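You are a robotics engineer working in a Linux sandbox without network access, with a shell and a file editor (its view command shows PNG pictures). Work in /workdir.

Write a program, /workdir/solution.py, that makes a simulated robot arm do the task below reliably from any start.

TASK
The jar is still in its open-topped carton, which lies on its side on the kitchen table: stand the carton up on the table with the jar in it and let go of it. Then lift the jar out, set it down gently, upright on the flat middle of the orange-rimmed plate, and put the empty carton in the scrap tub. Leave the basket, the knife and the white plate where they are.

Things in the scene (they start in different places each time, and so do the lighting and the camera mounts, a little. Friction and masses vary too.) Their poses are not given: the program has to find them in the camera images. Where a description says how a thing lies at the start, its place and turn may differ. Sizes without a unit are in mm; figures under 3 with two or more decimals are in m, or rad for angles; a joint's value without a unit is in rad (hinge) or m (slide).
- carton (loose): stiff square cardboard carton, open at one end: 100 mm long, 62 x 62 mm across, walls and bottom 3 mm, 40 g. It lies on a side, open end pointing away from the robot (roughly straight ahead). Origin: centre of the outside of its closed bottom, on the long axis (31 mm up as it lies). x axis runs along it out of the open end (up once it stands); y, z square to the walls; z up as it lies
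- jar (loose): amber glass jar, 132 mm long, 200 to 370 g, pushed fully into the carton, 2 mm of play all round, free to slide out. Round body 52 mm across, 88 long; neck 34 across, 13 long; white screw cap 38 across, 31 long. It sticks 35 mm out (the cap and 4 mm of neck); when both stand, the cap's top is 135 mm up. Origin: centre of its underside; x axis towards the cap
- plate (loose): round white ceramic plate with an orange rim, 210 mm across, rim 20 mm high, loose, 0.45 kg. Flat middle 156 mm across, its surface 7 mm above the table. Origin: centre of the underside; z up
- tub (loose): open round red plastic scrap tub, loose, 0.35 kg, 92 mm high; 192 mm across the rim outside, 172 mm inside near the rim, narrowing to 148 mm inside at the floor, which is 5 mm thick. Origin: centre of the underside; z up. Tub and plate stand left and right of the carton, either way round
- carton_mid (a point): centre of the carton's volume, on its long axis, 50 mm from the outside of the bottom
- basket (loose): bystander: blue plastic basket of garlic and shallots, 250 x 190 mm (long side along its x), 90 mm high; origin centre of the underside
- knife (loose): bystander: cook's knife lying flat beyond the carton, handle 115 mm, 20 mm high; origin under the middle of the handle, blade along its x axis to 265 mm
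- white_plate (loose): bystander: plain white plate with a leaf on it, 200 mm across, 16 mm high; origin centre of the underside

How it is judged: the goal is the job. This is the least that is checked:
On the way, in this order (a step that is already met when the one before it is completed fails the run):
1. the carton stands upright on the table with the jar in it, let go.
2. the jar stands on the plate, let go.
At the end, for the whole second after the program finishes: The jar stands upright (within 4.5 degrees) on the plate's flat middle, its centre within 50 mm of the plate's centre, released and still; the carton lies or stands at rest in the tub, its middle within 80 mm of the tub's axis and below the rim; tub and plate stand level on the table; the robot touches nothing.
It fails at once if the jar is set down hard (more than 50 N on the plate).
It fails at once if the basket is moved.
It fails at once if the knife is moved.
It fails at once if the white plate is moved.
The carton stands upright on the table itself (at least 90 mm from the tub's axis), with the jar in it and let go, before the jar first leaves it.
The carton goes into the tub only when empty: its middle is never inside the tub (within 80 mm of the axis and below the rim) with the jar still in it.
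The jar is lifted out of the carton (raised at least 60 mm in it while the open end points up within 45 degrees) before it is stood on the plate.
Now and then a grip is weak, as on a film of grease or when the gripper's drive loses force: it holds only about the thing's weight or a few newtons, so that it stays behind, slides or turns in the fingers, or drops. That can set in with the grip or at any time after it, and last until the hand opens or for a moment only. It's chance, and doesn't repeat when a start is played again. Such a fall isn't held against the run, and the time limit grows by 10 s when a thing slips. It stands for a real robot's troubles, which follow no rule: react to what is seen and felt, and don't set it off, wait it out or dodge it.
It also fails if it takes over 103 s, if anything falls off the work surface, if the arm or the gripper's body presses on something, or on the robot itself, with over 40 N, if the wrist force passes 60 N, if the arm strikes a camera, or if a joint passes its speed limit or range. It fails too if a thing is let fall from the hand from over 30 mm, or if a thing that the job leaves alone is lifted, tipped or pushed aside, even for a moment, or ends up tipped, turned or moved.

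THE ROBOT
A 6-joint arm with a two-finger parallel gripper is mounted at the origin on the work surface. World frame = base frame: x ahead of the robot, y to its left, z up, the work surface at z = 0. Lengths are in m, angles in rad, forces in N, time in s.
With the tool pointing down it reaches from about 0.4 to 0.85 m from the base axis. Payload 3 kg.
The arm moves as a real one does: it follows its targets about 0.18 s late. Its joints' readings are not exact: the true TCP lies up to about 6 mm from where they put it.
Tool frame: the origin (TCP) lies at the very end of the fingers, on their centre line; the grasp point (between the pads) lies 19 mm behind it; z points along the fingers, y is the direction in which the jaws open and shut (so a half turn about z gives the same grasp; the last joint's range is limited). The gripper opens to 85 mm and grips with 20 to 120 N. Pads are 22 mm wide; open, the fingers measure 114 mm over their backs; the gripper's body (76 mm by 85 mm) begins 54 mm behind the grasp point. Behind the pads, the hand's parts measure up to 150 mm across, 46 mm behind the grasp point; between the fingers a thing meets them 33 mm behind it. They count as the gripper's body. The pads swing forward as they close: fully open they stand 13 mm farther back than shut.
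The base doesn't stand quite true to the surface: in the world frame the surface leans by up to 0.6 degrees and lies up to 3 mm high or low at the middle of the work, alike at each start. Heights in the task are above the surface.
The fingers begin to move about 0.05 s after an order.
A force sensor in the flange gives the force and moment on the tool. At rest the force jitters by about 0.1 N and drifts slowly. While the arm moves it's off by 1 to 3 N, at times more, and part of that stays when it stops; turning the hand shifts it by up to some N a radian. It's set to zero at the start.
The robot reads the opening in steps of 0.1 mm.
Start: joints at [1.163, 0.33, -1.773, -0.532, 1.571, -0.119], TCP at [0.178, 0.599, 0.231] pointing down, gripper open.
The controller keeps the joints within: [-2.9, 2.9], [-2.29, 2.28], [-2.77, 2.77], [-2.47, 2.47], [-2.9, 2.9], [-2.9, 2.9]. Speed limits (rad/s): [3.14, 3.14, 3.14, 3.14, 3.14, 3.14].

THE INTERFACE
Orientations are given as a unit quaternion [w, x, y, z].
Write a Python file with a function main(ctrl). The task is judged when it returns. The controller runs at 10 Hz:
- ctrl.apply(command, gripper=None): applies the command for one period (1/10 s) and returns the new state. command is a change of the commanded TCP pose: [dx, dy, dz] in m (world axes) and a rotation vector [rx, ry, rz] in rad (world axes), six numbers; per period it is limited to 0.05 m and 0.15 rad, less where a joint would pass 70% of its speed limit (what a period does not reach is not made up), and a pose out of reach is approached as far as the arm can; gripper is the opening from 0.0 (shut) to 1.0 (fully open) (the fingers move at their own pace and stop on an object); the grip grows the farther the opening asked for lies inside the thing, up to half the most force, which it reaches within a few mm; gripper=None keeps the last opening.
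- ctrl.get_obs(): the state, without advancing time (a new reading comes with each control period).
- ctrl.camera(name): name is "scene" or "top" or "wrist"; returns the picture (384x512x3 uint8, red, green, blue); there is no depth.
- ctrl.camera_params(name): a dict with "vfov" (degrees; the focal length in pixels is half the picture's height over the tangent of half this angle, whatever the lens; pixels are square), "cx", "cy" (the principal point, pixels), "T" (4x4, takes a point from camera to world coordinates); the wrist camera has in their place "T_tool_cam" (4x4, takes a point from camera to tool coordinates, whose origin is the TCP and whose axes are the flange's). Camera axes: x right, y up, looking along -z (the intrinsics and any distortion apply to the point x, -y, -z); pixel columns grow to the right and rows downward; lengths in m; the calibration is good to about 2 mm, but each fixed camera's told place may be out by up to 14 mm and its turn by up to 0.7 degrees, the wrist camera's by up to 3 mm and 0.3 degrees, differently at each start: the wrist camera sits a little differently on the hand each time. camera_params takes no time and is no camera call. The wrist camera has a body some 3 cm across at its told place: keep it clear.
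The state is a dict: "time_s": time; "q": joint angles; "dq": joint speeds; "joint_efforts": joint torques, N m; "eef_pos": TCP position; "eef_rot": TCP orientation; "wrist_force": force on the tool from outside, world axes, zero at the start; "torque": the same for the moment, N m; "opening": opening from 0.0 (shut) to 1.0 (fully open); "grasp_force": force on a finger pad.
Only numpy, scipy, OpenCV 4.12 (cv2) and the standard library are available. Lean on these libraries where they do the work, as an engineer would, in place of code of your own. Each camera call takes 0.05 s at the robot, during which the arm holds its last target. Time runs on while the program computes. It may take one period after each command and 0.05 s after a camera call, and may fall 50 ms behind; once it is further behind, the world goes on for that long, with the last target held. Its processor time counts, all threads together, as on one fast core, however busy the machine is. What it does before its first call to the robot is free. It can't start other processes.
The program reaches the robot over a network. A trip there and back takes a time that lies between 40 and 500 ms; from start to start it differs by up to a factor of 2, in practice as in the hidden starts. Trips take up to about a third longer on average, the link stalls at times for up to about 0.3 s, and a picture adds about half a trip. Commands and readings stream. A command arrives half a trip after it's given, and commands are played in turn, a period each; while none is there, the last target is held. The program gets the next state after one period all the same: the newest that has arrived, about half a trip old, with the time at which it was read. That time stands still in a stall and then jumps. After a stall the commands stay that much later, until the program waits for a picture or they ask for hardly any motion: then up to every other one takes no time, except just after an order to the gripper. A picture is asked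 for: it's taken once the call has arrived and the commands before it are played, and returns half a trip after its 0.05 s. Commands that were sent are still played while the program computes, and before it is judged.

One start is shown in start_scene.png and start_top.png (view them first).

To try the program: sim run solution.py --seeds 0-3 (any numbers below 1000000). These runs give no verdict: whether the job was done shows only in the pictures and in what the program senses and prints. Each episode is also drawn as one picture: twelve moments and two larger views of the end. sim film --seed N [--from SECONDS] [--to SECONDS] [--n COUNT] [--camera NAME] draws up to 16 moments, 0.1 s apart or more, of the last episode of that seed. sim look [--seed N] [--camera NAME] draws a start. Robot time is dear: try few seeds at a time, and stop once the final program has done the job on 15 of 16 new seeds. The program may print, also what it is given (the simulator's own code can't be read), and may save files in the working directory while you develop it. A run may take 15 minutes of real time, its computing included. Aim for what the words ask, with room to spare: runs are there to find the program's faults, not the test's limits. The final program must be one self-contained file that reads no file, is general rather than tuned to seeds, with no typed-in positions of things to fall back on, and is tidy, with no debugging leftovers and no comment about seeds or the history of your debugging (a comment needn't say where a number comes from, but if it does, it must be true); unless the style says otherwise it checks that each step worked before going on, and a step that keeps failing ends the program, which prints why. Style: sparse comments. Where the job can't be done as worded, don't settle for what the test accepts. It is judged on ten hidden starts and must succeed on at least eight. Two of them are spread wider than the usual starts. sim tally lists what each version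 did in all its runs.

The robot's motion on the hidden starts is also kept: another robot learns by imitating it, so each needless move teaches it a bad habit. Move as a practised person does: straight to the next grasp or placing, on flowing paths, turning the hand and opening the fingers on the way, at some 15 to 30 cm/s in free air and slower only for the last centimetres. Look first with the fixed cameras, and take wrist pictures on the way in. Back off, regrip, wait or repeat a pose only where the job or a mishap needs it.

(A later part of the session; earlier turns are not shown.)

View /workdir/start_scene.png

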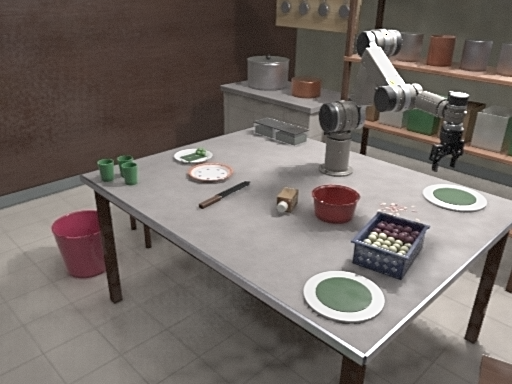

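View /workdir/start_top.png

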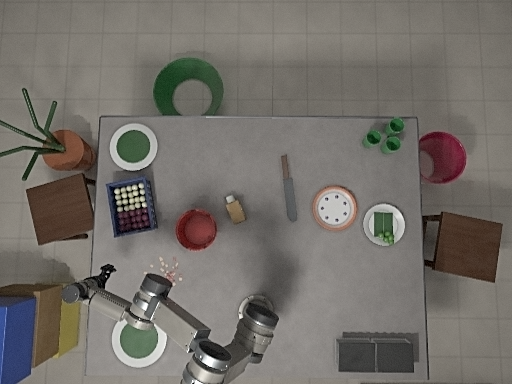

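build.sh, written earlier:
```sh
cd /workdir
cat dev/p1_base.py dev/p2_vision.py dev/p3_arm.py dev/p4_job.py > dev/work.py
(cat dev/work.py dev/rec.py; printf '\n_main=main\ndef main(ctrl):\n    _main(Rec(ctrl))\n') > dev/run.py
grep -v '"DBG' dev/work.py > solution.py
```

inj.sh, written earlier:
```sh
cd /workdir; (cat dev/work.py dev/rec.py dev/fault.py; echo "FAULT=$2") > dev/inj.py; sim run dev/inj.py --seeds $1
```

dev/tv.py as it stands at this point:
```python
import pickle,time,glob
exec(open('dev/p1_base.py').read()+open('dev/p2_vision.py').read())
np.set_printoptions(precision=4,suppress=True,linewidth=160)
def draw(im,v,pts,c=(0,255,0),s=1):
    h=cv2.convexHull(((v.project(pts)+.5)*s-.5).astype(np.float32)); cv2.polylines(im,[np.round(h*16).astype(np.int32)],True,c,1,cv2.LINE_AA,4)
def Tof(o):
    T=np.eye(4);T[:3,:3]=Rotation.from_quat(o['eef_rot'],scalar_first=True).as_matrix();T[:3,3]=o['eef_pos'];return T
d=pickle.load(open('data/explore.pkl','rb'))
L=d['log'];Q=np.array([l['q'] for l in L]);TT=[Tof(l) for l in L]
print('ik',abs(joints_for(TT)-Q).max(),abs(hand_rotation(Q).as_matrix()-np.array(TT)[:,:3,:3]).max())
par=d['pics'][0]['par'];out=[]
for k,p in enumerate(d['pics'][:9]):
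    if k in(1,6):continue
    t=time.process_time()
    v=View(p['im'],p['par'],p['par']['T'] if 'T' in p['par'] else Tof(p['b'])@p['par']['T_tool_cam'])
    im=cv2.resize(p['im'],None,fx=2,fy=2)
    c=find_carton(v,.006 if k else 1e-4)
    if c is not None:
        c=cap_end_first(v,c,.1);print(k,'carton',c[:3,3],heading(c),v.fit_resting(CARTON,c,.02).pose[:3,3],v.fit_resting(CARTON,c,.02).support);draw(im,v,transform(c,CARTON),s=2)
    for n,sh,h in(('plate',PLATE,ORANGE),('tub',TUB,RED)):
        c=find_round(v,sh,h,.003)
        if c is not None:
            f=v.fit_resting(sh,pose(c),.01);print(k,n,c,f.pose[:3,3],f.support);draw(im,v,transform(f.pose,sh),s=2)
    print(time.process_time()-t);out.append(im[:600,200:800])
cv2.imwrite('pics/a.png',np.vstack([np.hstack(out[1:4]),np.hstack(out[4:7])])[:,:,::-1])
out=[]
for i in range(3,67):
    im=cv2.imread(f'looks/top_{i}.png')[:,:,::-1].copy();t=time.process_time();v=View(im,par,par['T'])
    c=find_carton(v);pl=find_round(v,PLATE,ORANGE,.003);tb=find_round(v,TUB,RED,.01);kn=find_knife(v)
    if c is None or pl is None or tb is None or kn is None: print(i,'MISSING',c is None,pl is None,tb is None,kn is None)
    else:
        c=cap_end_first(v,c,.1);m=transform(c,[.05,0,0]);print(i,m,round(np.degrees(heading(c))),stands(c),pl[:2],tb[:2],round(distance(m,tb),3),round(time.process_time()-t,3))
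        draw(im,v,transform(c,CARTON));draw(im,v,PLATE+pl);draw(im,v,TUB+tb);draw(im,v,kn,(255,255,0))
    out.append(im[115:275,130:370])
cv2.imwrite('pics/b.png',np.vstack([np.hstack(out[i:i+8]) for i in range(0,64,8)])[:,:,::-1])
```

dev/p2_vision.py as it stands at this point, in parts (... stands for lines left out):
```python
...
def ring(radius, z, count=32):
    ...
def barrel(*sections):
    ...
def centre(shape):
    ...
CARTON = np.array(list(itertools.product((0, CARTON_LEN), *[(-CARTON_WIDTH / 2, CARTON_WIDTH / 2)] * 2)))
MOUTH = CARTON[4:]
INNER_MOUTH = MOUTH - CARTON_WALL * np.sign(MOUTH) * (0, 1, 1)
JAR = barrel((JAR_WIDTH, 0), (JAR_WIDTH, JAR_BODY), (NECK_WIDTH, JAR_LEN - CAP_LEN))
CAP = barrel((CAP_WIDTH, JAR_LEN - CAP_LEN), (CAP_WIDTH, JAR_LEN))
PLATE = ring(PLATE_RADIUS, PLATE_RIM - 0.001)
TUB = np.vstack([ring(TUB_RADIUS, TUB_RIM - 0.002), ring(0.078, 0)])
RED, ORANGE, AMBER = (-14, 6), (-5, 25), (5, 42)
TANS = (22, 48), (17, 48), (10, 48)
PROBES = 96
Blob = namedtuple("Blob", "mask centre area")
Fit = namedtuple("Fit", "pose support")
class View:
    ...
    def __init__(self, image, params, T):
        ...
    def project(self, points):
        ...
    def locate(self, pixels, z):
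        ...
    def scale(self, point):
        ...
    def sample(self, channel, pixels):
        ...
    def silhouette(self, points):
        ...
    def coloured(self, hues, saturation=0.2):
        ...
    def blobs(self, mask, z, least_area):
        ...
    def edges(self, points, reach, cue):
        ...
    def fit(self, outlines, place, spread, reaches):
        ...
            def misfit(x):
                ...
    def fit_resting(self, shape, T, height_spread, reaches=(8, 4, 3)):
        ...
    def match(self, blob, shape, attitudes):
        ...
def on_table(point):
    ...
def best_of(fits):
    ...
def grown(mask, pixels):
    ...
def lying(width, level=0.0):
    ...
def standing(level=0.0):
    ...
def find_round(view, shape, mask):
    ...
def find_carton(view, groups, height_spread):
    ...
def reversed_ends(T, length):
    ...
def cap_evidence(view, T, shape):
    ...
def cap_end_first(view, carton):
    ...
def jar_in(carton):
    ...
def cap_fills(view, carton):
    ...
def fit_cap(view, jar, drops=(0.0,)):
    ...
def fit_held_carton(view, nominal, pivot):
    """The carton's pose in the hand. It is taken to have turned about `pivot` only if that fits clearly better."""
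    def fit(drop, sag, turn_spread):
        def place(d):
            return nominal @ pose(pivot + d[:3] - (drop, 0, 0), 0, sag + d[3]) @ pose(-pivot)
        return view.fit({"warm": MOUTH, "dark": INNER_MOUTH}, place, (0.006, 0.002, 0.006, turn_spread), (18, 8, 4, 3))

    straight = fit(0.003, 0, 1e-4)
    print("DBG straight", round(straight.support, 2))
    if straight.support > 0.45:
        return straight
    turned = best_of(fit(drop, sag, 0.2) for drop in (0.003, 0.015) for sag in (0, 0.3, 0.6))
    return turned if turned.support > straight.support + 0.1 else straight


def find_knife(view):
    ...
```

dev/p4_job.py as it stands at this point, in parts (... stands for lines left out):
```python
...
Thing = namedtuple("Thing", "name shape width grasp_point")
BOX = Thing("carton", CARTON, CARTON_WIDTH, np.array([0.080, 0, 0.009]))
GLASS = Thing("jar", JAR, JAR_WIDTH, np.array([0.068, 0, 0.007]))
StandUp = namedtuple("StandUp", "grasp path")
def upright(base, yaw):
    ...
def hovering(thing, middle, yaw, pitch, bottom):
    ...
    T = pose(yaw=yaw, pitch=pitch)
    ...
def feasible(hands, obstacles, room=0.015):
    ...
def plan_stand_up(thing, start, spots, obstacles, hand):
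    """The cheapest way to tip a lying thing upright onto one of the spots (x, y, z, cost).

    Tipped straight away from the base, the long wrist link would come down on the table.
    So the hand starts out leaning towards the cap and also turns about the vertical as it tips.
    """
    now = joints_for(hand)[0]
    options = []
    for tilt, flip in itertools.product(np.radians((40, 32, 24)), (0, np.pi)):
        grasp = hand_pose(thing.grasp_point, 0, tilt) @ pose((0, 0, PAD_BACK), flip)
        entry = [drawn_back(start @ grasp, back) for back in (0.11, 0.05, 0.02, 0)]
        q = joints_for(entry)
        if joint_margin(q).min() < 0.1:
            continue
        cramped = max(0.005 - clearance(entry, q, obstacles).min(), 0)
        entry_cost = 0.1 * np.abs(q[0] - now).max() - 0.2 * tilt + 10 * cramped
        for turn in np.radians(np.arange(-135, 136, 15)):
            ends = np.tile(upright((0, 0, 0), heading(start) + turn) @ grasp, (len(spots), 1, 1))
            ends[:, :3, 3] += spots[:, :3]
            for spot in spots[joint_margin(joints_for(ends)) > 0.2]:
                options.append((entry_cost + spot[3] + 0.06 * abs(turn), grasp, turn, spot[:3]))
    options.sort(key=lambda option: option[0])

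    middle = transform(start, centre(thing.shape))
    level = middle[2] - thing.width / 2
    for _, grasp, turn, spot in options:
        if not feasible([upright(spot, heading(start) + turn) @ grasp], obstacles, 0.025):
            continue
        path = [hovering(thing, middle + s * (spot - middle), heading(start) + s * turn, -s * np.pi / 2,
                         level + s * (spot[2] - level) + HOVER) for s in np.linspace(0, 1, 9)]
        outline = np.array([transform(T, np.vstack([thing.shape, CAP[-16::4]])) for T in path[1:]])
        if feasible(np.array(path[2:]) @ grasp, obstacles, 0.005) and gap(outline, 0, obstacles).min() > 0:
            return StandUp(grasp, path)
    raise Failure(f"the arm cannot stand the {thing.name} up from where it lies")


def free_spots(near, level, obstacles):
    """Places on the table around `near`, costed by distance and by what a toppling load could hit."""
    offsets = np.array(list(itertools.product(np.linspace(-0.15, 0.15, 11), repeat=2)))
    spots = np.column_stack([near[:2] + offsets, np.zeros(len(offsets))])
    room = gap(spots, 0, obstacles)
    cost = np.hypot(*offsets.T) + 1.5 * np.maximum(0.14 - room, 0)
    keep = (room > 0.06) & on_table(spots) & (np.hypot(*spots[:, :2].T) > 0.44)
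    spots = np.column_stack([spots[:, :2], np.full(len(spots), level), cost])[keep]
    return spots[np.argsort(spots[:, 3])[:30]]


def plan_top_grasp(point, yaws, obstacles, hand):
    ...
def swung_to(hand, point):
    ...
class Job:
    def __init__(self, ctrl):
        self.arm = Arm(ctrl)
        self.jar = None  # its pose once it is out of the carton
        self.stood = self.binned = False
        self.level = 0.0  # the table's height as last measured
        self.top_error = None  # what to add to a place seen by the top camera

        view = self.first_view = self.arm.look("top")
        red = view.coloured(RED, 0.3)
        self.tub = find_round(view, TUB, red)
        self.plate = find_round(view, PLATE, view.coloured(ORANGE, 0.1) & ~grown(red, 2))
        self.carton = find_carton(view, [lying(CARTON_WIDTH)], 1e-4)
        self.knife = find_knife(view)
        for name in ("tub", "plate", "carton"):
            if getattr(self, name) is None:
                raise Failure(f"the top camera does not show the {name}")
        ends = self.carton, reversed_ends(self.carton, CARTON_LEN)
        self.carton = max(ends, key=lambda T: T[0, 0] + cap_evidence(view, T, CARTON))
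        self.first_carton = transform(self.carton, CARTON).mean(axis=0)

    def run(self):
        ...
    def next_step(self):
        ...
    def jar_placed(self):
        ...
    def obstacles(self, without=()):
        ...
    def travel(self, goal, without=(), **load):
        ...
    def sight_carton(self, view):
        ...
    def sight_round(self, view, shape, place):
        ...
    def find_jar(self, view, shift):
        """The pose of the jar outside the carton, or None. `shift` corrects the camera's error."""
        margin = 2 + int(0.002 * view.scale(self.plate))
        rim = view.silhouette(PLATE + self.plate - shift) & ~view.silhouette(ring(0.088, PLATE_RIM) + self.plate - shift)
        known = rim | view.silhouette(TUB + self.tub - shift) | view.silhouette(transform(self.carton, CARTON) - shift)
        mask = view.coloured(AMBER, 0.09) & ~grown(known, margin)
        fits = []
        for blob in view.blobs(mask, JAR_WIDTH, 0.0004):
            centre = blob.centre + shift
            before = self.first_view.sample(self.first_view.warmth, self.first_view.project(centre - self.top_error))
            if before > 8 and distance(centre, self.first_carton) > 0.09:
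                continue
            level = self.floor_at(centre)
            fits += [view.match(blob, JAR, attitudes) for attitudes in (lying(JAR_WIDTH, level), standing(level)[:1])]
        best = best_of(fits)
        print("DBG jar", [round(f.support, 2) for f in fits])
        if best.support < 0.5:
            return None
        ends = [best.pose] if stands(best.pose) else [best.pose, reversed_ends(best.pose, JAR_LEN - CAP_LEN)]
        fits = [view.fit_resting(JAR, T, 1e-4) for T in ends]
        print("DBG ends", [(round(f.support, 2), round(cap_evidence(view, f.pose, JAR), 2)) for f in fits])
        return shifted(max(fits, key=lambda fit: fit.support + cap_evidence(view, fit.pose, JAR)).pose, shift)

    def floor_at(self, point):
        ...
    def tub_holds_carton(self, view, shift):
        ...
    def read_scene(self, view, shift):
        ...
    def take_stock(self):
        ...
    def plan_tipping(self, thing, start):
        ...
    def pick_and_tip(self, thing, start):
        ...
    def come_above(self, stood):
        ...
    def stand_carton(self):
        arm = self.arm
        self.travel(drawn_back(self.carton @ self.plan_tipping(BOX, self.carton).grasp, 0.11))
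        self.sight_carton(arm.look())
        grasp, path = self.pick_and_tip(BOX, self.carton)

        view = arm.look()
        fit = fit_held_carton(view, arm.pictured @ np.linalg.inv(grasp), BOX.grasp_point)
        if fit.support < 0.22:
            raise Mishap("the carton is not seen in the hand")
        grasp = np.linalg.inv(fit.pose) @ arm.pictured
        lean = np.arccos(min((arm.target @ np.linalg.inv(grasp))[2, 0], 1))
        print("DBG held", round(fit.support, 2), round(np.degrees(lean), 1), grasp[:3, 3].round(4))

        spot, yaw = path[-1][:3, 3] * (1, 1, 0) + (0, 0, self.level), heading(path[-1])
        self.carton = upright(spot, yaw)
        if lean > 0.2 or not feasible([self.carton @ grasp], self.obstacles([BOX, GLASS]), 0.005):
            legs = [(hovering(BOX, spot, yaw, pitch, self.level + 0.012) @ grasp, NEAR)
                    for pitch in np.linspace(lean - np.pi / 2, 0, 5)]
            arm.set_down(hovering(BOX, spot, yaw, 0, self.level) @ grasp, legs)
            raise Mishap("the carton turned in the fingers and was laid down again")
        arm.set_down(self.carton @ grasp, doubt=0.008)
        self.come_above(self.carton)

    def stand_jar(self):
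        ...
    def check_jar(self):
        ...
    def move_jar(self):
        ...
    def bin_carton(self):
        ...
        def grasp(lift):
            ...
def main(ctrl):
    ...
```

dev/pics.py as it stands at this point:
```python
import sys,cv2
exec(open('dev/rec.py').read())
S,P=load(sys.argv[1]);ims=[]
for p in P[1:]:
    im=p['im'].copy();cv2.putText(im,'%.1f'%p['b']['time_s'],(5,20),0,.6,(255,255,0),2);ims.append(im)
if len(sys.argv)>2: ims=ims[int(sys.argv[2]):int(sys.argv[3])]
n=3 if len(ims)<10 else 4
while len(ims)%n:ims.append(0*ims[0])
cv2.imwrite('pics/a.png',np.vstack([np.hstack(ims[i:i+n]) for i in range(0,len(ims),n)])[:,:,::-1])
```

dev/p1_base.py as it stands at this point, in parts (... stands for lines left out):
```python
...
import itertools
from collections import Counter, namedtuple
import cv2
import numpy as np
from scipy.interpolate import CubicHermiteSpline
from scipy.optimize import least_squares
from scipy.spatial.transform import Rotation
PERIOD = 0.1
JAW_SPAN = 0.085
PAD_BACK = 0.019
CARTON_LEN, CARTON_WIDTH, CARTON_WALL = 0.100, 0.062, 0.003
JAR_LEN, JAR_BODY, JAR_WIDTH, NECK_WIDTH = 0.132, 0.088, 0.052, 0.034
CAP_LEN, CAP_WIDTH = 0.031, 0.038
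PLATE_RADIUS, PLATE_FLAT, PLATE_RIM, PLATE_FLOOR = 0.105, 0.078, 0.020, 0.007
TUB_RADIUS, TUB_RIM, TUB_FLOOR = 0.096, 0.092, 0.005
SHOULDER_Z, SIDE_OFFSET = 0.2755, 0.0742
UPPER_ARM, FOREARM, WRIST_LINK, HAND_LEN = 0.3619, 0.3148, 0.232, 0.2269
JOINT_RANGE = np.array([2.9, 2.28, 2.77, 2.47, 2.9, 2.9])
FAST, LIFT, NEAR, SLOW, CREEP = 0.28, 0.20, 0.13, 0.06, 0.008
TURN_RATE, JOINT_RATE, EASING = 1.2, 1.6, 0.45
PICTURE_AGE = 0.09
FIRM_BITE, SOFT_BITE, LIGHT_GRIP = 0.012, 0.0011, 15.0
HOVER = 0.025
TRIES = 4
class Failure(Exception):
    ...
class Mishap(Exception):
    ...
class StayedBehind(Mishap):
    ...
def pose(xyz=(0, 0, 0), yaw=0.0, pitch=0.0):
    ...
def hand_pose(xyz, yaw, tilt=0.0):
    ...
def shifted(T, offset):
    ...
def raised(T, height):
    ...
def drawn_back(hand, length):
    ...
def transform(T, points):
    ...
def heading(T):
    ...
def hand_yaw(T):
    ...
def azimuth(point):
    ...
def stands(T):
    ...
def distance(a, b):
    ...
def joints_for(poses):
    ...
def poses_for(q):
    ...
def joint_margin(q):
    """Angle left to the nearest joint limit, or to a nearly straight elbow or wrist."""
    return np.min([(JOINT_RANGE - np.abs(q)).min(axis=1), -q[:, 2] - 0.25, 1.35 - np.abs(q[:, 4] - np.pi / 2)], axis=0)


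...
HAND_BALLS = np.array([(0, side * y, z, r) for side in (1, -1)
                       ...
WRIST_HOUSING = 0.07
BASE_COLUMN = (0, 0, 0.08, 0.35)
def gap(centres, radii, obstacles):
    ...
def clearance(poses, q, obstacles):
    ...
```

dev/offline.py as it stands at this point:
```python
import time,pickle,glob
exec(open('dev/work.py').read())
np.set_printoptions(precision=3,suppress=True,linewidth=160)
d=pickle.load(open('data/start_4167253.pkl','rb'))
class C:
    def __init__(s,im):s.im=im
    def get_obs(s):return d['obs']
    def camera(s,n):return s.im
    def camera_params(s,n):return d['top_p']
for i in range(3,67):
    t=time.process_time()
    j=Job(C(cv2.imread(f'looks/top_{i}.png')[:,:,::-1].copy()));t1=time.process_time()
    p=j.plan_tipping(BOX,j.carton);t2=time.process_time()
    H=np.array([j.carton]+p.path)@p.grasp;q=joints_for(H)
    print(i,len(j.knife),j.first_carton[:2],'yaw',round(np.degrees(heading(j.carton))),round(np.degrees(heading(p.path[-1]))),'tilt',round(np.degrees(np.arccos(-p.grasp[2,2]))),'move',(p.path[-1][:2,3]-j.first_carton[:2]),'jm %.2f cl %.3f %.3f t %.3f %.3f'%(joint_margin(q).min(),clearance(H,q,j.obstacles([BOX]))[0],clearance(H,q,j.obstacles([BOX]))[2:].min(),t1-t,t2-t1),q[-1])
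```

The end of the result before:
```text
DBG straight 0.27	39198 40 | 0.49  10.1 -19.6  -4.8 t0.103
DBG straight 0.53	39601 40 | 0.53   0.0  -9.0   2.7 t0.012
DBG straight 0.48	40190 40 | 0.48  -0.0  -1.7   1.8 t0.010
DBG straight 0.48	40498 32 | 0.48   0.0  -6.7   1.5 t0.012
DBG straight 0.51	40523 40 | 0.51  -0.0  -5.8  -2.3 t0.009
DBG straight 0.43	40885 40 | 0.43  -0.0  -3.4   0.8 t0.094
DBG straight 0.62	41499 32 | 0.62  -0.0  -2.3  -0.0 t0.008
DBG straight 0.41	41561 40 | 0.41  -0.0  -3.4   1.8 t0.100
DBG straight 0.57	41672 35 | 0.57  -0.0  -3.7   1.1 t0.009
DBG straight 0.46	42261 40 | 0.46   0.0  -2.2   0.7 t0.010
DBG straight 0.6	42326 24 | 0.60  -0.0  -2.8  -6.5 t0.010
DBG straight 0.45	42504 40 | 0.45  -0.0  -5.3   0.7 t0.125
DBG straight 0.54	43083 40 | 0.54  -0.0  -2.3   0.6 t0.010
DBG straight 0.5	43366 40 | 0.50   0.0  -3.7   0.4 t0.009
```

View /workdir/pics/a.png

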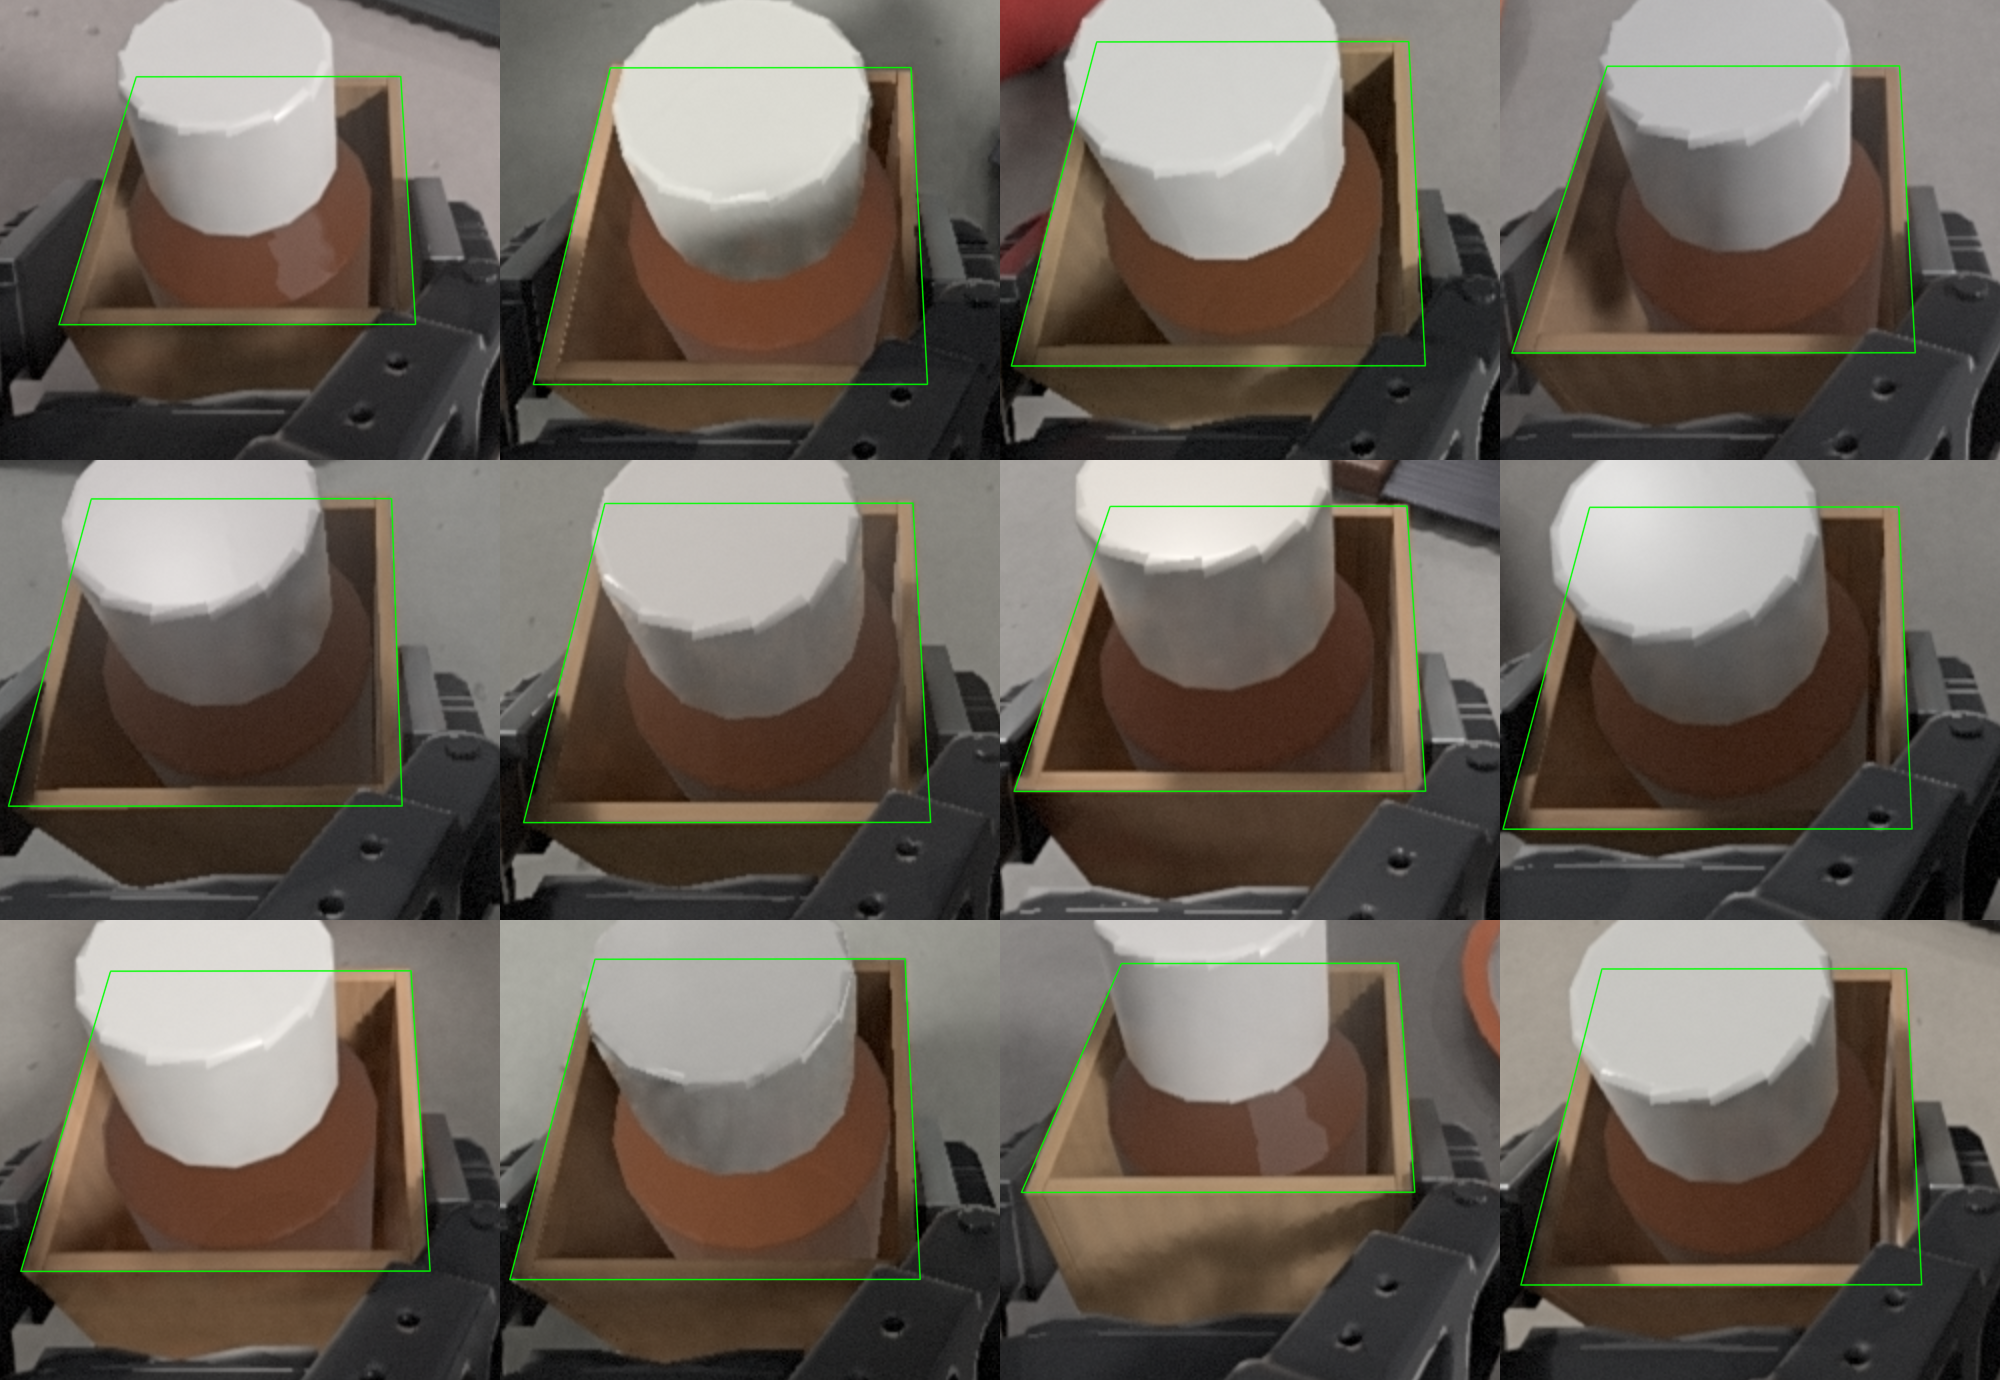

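```bash
cd /workdir; python3 - <<'E'
exec(open('dev/ed.py').read())
ed('dev/p2_vision.py',("straight.support > 0.45","straight.support > 0.39"),('''    print("DBG straight", round(straight.support, 2))\n''',''))
ed('dev/p4_job.py',("fit.support < 0.22","fit.support < 0.28"),("[0.080, 0","[0.078, 0"))
E
sh dev/build.sh; sh dev/inj.sh 5 "[(2,18,4,4)]" | tee o1.txt; sh dev/inj.sh 8 "[(2,9,4,4)]" | tee o2.txt; sh dev/inj.sh 12 "[(2,21,4,4),(4,8,4,4)]" | tee o3.txt
```

```text
seed 5: ran (27.6 s, 0.17 s of it while the program computed)
  peaks (forces smoothed over 0.04 s; joint_speed as a share of its limit): {'wrist_N': 10.28, 'joint_speed': 0.54}
  printed:
    log data/run_40342.pkl
    DBG carton [ 0.5381 -0.076   0.0317] -0.37 0.0007 0.85 [0.007 0.001 0.   ]
    DBG held 0.53 0.0 [ 0.0687  0.0006 -0.0058]
    DBG touch 4.8 mm 10 4.2 15
    DBG carton [ 0.5861 -0.1249  0.0043] -1.15 0.0043 0.93 [0.007 0.001 0.   ]
    DBG cap 0.98 [ 0.0022  0.0002 -0.0049]
    inject 14.2
    move_jar: it slipped out of the fingers
    DBG jar [0.29, 0.2]
    DBG jar []
    DBG jar []
    DBG jar [0.71, 0.47]
    DBG ends [(np.float64(0.2), np.float64(0.0)), (np.float64(0.18), np.float64(0.0))]
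    DBG jar [0.73, 0.79]
    DBG ends [(np.float64(0.23), np.float64(0.0))]
    stand_jar: the jar is not where it was expected
    DBG jar [0.16, 0.27, 0.11, 0.11]
    DBG jar [0.36, 0.42]
    DBG jar []
    DBG jar []
    stopped: the carton or the jar cannot be found
seed 5 drawn, picture: /workdir/pics/film_24_5.png
1 run
seed 8: ran (44.78 s, 0.21 s of it while the program computed)
  peaks (forces smoothed over 0.04 s; joint_speed as a share of its limit): {'wrist_N': 15.35, 'joint_speed': 0.51}
  printed:
    log data/run_42521.pkl
    DBG carton [ 0.5276 -0.0681  0.0344] 0.4 0.0034 0.84 [0.001 0.008 0.   ]
    DBG held 0.56 0.0 [ 0.0666 -0.0011 -0.0066]
    DBG touch 0.9 mm 17 7.1 15
    DBG carton [ 0.5738 -0.0186  0.0063] 0.92 0.0063 0.9 [0.001 0.008 0.   ]
    DBG cap 0.95 [-0.0003  0.0021 -0.0046]
    inject 14.3
    move_jar: it slipped out of the fingers
    DBG jar [0.34, 0.39]
    DBG jar []
    DBG carton [0.5391 0.0161 0.0367] 2.48 0.0057 0.85 [0.001 0.008 0.   ]
    stand_carton: the carton is not seen in the hand
    DBG carton [0.5019 0.0424 0.0085] -0.72 0.0085 1.0 [0.001 0.008 0.   ]
    DBG cap 0.97 [ 0.0001  0.0003 -0.0072]
    DBG round [ 0.0037 -0.0036  0.0063] 0.82
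    DBG slide 0.7 [ 0.0018  0.003  -0.0007]
    DBG touch 0.7 mm 10 5.1 18
    DBG check 0.69 [ 0.0011 -0.0012 -0.0033]
    DBG carton [0.5026 0.0435 0.0061] -0.73 0.0061 1.0 [0.001 0.008 0.   ]
    DBG round [-0.0059  0.0055  0.0079] 0.7
    DBG touch 0.1 mm 12 2.5 7
    done: the jar is on the plate and the carton is in the tub
seed 8 drawn, picture: /workdir/pics/film_25_8.png
1 run
seed 12: ran (17.09 s)
  peaks (forces smoothed over 0.04 s; joint_speed as a share of its limit): {'wrist_N': 11.53, 'joint_speed': 0.51}
  printed:
    log data/run_40883.pkl
    DBG carton [0.4716 0.1202 0.0345] -0.37 0.0035 0.84 [ 0.003 -0.012  0.   ]
    DBG held 0.49 0.0 [ 0.0687 -0.0005 -0.0055]
    DBG touch 3.0 mm 12 4.7 15
    DBG carton [0.5205 0.0996 0.0076] -0.89 0.0076 0.93 [ 0.003 -0.012  0.   ]
    DBG cap 1.0 [ 0.0008  0.0001 -0.0053]
    inject 13.7
    move_jar: it slipped out of the fingers
    DBG jar [0.7, 0.51]
    DBG ends [(np.float64(0.43), np.float64(0.0)), (np.float64(0.47), np.float64(0.19))]
    stopped: the arm cannot stand the jar up from where it lies
seed 12 drawn, picture: /workdir/pics/film_26_12.png
1 run
```

```bash
cd /workdir; for n in 40342 42521 40883; do cp data/run_$n.pkl data/keep_$n.pkl; done; python3 dev/pics.py data/run_40342.pkl 3 15; cp pics/a.png pics/b.png; python3 - <<'E'
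import cv2
exec(open('dev/rec.py').read())
S,P=load('data/run_42521.pkl');ims=[p['im'] for p in P[4:9]]
S,P=load('data/run_40883.pkl');ims+=[P[-1]['im']]
cv2.imwrite('pics/a.png',np.vstack([np.hstack(ims[:3]),np.hstack(ims[3:])])[:,:,::-1])
E
```

View /workdir/pics/b.png

View /workdir/pics/a.png

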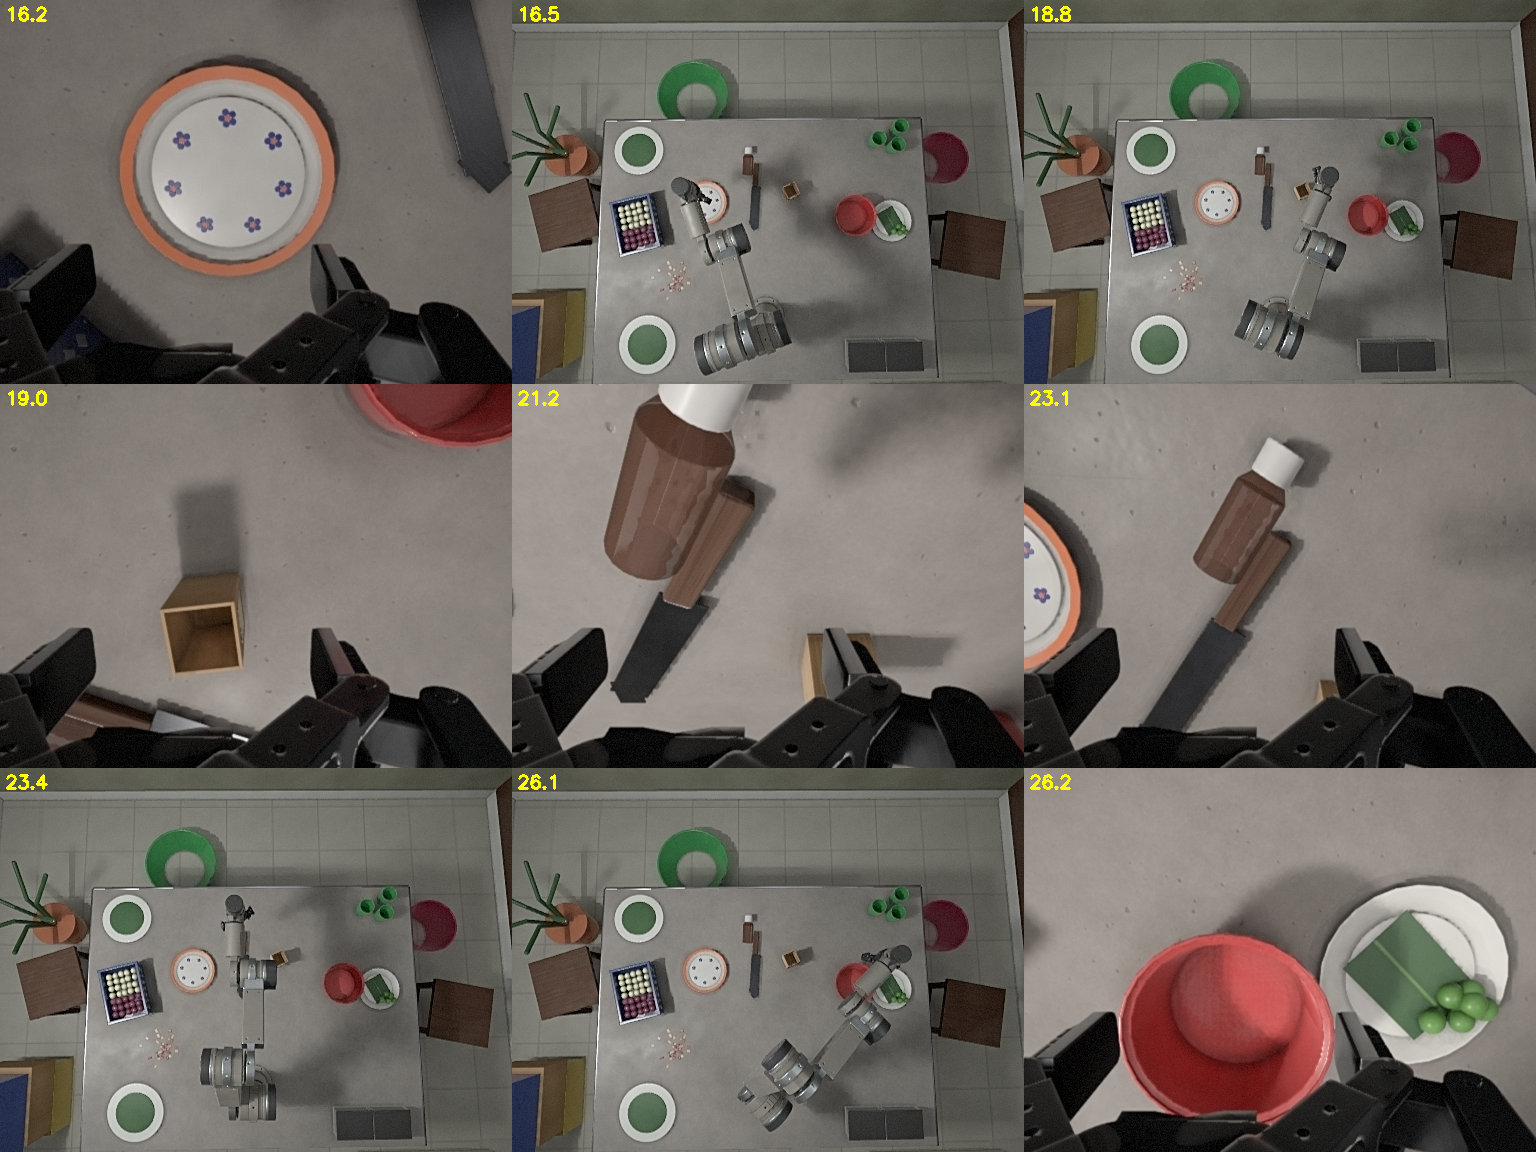

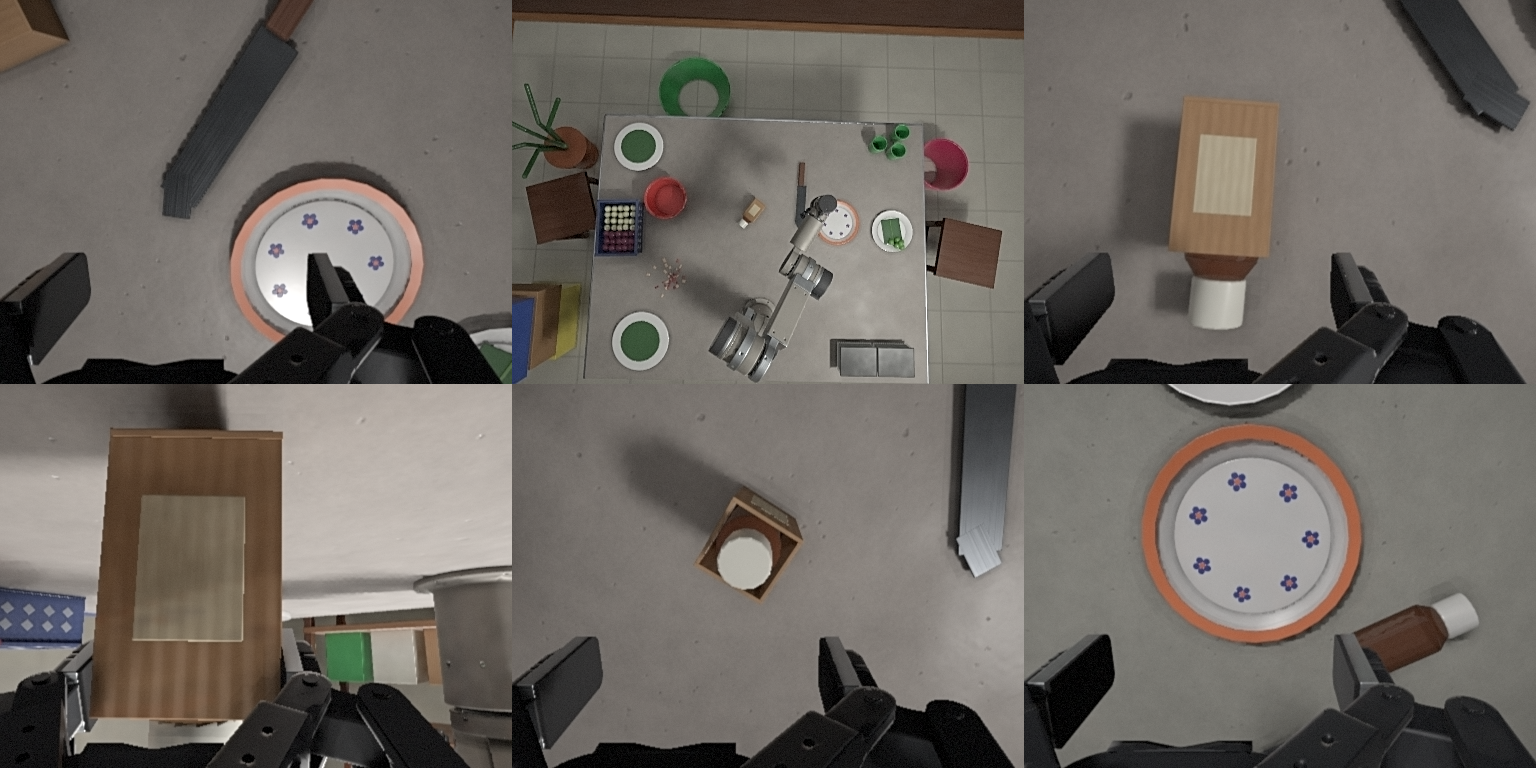

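```bash
cd /workdir; python3 - <<'E'
exec(open('dev/ed.py').read())
ed('dev/p2_vision.py',('''    def fit(drop, sag, turn_spread):
''','''    sees_mouth = transform(np.linalg.inv(nominal), view.T[:3, 3])[0] > CARTON_LEN
    outlines = {"warm": MOUTH, "dark": INNER_MOUTH} if sees_mouth else {"warm": CARTON}

    def fit(drop, sag, turn_spread):
'''),('view.fit({"warm": MOUTH, "dark": INNER_MOUTH}, place','view.fit(outlines, place'))
s=open('dev/p4_job.py').read()
a=s.index("        margin = 2 + int");b=s.index("        best = best_of(fits)\n        print(\"DBG jar")
s=s[:a]+'''        def covered(points):
            return view.silhouette(points - shift)

        known = covered(PLATE + self.plate) & ~covered(ring(0.088, PLATE_RIM) + self.plate)
        known |= covered(TUB + self.tub) | covered(transform(self.carton, CARTON))
        for x, y, _, z in self.knife[:6]:
            known |= covered(ring(0.012, z) + (x, y, 0))
        mask = view.coloured(AMBER, 0.09) & ~grown(known, 1 + int(0.003 * view.scale(self.plate)))
        fits = []
        for blob in view.blobs(mask, JAR_WIDTH, 0.0004):
            if np.median(view.value[blob.mask]) < 140 and np.percentile(view.saturation[blob.mask], 80) > 0.13:
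                level = self.floor_at(blob.centre + shift)
                fits += [view.match(blob, JAR, attitudes) for attitudes in (lying(JAR_WIDTH, level), standing(level)[:1])]
'''+s[b:]
s=s.replace('''        return shifted(max(fits, key=lambda fit: fit.support + cap_evidence(view, fit.pose, JAR)).pose, shift)''','''        best = max(fits, key=lambda fit: fit.support + cap_evidence(view, fit.pose, JAR))
        return shifted(best.pose, shift) if best.support > 0.3 else None''')
s=s.replace("self.first_view = ","").replace("        self.first_carton = transform(self.carton, CARTON).mean(axis=0)\n","")
s=s.replace("np.radians((40, 32, 24))","np.radians((40, 32, 24, 10))").replace("    options = []\n    for tilt","    options = []\n    for tilt")
s=s.replace("- 0.2 * tilt + 10 * cramped","- 0.2 * tilt + 0.3 * (tilt < 0.3) + 10 * cramped")
s=s.replace("    return spots[np.argsort(spots[:, 3])[:30]]","    return spots[np.argsort(spots[:, 3])[:50]]")
open('dev/p4_job.py','w').write(s)
E
sh dev/build.sh; cat > dev/t8.py <<'E'
exec(open('dev/h.py').read())
class C:
    def __init__(s,p):s.p=p
    def get_obs(s):return s.p['b']
    def camera(s,n):return s.p['im']
    def camera_params(s,n):return s.p['par']
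S,P=load('data/keep_40342.pkl');j=Job(C(P[0]));j.sight_carton(V(P[1])[0]);j.carton=upright((.5861,-.1249,.0043),-1.15);j.stood=True
for p in P[4:]:
    v,im=V(p);j.jar=None;r=j.read_scene(v,j.top_error*(p['n']=='top'));print(p['n'],round(p['b']['time_s'],1),r,None if j.jar is None else (j.jar[:3,3],heading(j.jar),stands(j.jar)))
j.knife=j.knife[:0];j.tub=np.array([.5,-.45,0]);j.plate=np.array([.5,.6,0]);j.carton=upright((.5,-.3,0),0);j.arm.target=hand_pose((.55,.1,.24),1)
for x in (.35,.4,.45,.5,.6,.7,.75,.8):
    s=''
    t0=time.process_time()
    for yaw in range(-180,180,30):
        j.jar=pose((x,0.05,.026),np.radians(yaw))@pose((-.05,0,0))
        try:p=j.plan_tipping(GLASS,j.jar);s+=' %3d'%round(np.degrees(np.arccos(-p.grasp[2,2])))
        except Failure:s+='   -'
    print(x,s,round((time.process_time()-t0)/12,3))
E
OMP_NUM_THREADS=1 python3 dev/t8.py
```

```text
DBG carton [ 0.5393 -0.0778  0.0313] -0.37 0.0003 0.85 [ 0.008 -0.002  0.   ]
DBG jar []
wrist 16.2 False None
DBG jar [0.78, 0.57, 0.16, 0.28]
DBG ends [(np.float64(0.77), np.float64(0.69)), (np.float64(0.77), np.float64(0.0))]
top 16.5 True (array([0.6751, 0.0774, 0.0263]), np.float64(-0.038664603365835194), np.False_)
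DBG jar [0.64, 0.37, 0.23, 0.14]
DBG ends [(np.float64(0.62), np.float64(0.42)), (np.float64(0.71), np.float64(0.0))]
top 18.8 True (array([0.6775, 0.0482, 0.0263]), np.float64(0.36263182180986425), np.False_)
DBG jar [0.18, 0.15, 0.13, 0.11]
wrist 19.0 False None
DBG jar [0.72, 0.73]
DBG ends [(np.float64(0.22), np.float64(0.0))]
wrist 21.2 False None
DBG jar [0.17, 0.29, 0.11, 0.11]
wrist 23.1 False None
DBG jar [0.14, 0.25, 0.24, 0.14]
top 23.4 False None
DBG jar [0.75, 0.59, 0.17, 0.28, 0.24, 0.14]
DBG ends [(np.float64(0.77), np.float64(0.69)), (np.float64(0.77), np.float64(0.0))]
top 26.1 True (array([0.6753, 0.0772, 0.0263]), np.float64(-0.02923666002754661), np.False_)
DBG jar []
wrist 26.2 False None
0.35    -   -   -   -  40  40  40  40  40  40   -   - 0.012
0.4    -   -   -  40  40  40  40  40  40  40   -   - 0.013
0.45    -   -   -  40  40  40  40  40  40  40  40   - 0.021
0.5    -   -  40  40  40  40  40  40  40  40  40  24 0.028
0.6   24  32  40  40  40  40  32  32  40  40  40  32 0.021
0.7   32  32  40  40  40  24  24  24  32  40  40  32 0.022
0.75   24  32  40  40  32   -   -   -  32  40  40  32 0.02
0.8   24  32  40  40  24   -   -   -   -  40  40  32 0.018
```

```bash
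cd /workdir; python3 - <<'E'
exec(open('dev/ed.py').read())
ed('dev/p4_job.py',("(40, 32, 24, 10)","(40, 32, 24, 17)"),(" + 0.3 * (tilt < 0.3)"," + 0.1 * (tilt < 0.3)"),
('''        mask = view.coloured(AMBER, 0.09) & ~grown(known, 1 + int(0.003 * view.scale(self.plate)))
        fits = []
        for blob in view.blobs(mask, JAR_WIDTH, 0.0004):
            if np.median(view.value[blob.mask]) < 140 and np.percentile(view.saturation[blob.mask], 80) > 0.13:
''','''        unexplained = ~grown(known, 1 + int(0.003 * view.scale(self.plate))) & (view.value < 150)
        fits = []
        for saturation in (0.2, 0.11):
            for blob in view.blobs(view.coloured(AMBER, saturation) & unexplained, JAR_WIDTH, 0.0004):
'''))
ed('dev/p1_base.py',("1.35 - np.abs","1.5 - np.abs"))
s=open('dev/t8.py').read().replace("GLASS,j.jar","BOX,j.jar").replace("(.35,.4,.45,.5,.6,.7,.75,.8)","(.38,.42,.45,.5,.6,.7,.72,.74,.76)").replace(".026),np",".031),np").replace("j.jar=pose","j.carton=pose").replace("BOX,j.jar","BOX,j.carton").replace("j.knife=j.knife[:0];","j.jar=None;j.knife=j.knife[:0];")
open('dev/t8.py','w').write(s)
E
sh dev/build.sh; OMP_NUM_THREADS=1 python3 dev/t8.py;  sh dev/inj.sh 12 "[(2,25,4,4)]"; sh dev/inj.sh 13 "[(2,14,4,4),(3,10,4,4)]"
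```

```text
DBG carton [ 0.5393 -0.0778  0.0313] -0.37 0.0003 0.85 [ 0.008 -0.002  0.   ]
DBG jar [0.34, 0.24, 0.31, 0.22]
wrist 16.2 False None
DBG jar [0.62, 0.58, 0.08, 0.14, 0.77, 0.57, 0.15, 0.26]
DBG ends [(np.float64(0.77), np.float64(0.69)), (np.float64(0.77), np.float64(0.0))]
top 16.5 True (array([0.6751, 0.0774, 0.0263]), np.float64(-0.0380289685068766), np.False_)
DBG jar [0.6, 0.61, 0.08, 0.14, 0.74, 0.59, 0.17, 0.28, 0.35, 0.21]
DBG ends [(np.float64(0.76), np.float64(0.67)), (np.float64(0.77), np.float64(0.0))]
top 18.8 True (array([0.6739, 0.0768, 0.0263]), np.float64(-0.024734155174937978), np.False_)
DBG jar [0.17, 0.14, 0.18, 0.15, 0.13, 0.11]
wrist 19.0 False None
DBG jar [0.74, 0.73, 0.72, 0.73]
DBG ends [(np.float64(0.57), np.float64(0.58)), (np.float64(0.55), np.float64(0.0))]
wrist 21.2 True (array([0.6747, 0.0872, 0.0263]), np.float64(-0.019851044543710884), np.False_)
DBG jar [0.15, 0.26, 0.16, 0.29, 0.11, 0.11]
wrist 23.1 False None
DBG jar [0.12, 0.21, 0.54, 0.37]
DBG ends [(np.float64(0.42), np.float64(0.03)), (np.float64(0.41), np.float64(0.0))]
top 23.4 True (array([0.4551, 0.3277, 0.0333]), np.float64(0.5308682236358293), np.False_)
DBG jar [0.59, 0.61, 0.08, 0.14, 0.7, 0.59, 0.15, 0.26, 0.52, 0.35]
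DBG ends [(np.float64(0.77), np.float64(0.69)), (np.float64(0.77), np.float64(0.0))]
top 26.1 True (array([0.6753, 0.0771, 0.0263]), np.float64(-0.028715581726399493), np.False_)
DBG jar []
wrist 26.2 False None
0.38    -   -   -  40  40  40  40  40  40  40   -   - 0.013
0.42    -   -   -  40  40  40  40  40  40  40   -   - 0.014
0.45    -   -   -  40  40  40  40  40  40  40  40   - 0.016
0.5    -   -  40  40  40  40  40  40  40  40  40  17 0.018
0.6   24  32  40  40  40  40  32  32  40  40  40  32 0.022
0.7   32  32  40  40  40  24  24  24  32  40  40  32 0.022
0.72   24  40  40  40  40  24  17  24  32  40  40  32 0.021
0.74   24  32  40  40  32  17  17  17  32  40  40  32 0.015
0.76   32  32  40  40  32  17   -  17  24  40  40  32 0.013
seed 12: ran (29.42 s, 0.2 s of it while the program computed)
  peaks (forces smoothed over 0.04 s; joint_speed as a share of its limit): {'wrist_N': 11.53, 'joint_speed': 0.54}
  printed:
    log data/run_40883.pkl
    DBG carton [0.4716 0.1202 0.0345] -0.37 0.0035 0.84 [ 0.003 -0.012  0.   ]
    DBG held 0.49 0.0 [ 0.0687 -0.0005 -0.0055]
    DBG touch 3.0 mm 12 4.7 15
    DBG carton [0.5205 0.0996 0.0076] -0.89 0.0076 0.93 [ 0.003 -0.012  0.   ]
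    DBG cap 1.0 [ 0.0008  0.0001 -0.0053]
    inject 14.1
    move_jar: it slipped out of the fingers
    DBG jar [0.35, 0.22, 0.91, 0.56, 0.3, 0.2, 0.93, 0.56]
    DBG ends [(np.float64(0.8), np.float64(0.0)), (np.float64(0.82), np.float64(0.24))]
    DBG jar [0.89, 0.69, 0.37, 0.26, 0.89, 0.69]
    DBG ends [(np.float64(0.96), np.float64(0.06)), (np.float64(0.65), np.float64(0.0))]
    stand_jar: the jar lies another way than expected
    DBG jar [0.88, 0.52, 0.92, 0.52]
    DBG ends [(np.float64(0.99), np.float64(0.0)), (np.float64(0.72), np.float64(0.43))]
    DBG jar [0.89, 0.7, 0.37, 0.27, 0.89, 0.7]
    DBG ends [(np.float64(0.93), np.float64(0.06)), (np.float64(0.64), np.float64(0.0))]
    stand_jar: the jar lies another way than expected
    DBG jar [0.87, 0.52, 0.92, 0.52]
    DBG ends [(np.float64(1.0), np.float64(0.0)), (np.float64(0.69), np.float64(0.44))]
    DBG jar [0.89, 0.7, 0.37, 0.26, 0.89, 0.7]
    DBG ends [(np.float64(0.93), np.float64(0.08)), (np.float64(0.66), np.float64(0.0))]
    stand_jar: the jar lies another way than expected
    DBG jar [0.87, 0.53, 0.91, 0.53]
    DBG ends [(np.float64(0.99), np.float64(0.0)), (np.float64(0.71), np.float64(0.44))]
    DBG jar [0.89, 0.7, 0.37, 0.26, 0.88, 0.7]
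    DBG ends [(np.float64(0.82), np.float64(0.1)), (np.float64(0.61), np.float64(0.0))]
    stand_jar: the jar lies another way than expected
    stopped: stand_jar failed 4 times
seed 12 drawn, picture: /workdir/pics/film_27_12.png
1 run
seed 13: ran (44.6 s, 0.1 s of it while the program computed)
  peaks (forces smoothed over 0.04 s; joint_speed as a share of its limit): {'wrist_N': 17.49, 'joint_speed': 0.52}
  printed:
    log data/run_42758.pkl
    DBG carton [0.5021 0.0805 0.0343] -0.05 0.0033 0.84 [-0.013 -0.01   0.   ]
    DBG held 0.51 0.0 [ 0.0663  0.0013 -0.0043]
    DBG touch 3.0 mm 13 7.7 14
    DBG carton [0.5569 0.0729 0.0071] -0.84 0.0071 0.92 [-0.013 -0.01   0.   ]
    DBG cap 0.98 [ 0.002   0.0004 -0.005 ]
    inject 13.9
    move_jar: it slipped out of the fingers
    DBG jar [0.22, 0.29, 0.82, 0.62]
    DBG ends [(np.float64(0.67), np.float64(0.0)), (np.float64(1.0), np.float64(0.86))]
    DBG jar [0.4, 0.5, 0.77, 0.71, 0.48, 0.41]
    DBG ends [(np.float64(0.81), np.float64(0.39)), (np.float64(0.79), np.float64(0.48))]
    inject 20.3
    stand_jar: it slipped out of the fingers
    DBG jar [0.12, 0.19, 0.26, 0.35, 0.32, 0.18, 0.86, 0.59]
    DBG ends [(np.float64(0.7), np.float64(0.65)), (np.float64(1.0), np.float64(0.89))]
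    DBG jar [0.72, 0.7, 0.8, 0.73, 0.47, 0.39]
    DBG ends [(np.float64(0.71), np.float64(0.05)), (np.float64(0.66), np.float64(0.13))]
    DBG touch -1.4 mm 27 7.1 17
    DBG check 0.73 [ 0.0002  0.0071 -0.0028]
    DBG carton [0.5581 0.0715 0.0053] -0.84 0.0053 0.97 [-0.013 -0.01   0.   ]
    DBG round [ 0.0028 -0.      0.006 ] 0.69
    DBG touch -1.6 mm 14 3.8 15
    done: the jar is on the plate and the carton is in the tub
seed 13 drawn, picture: /workdir/pics/film_28_13.png
1 run
```

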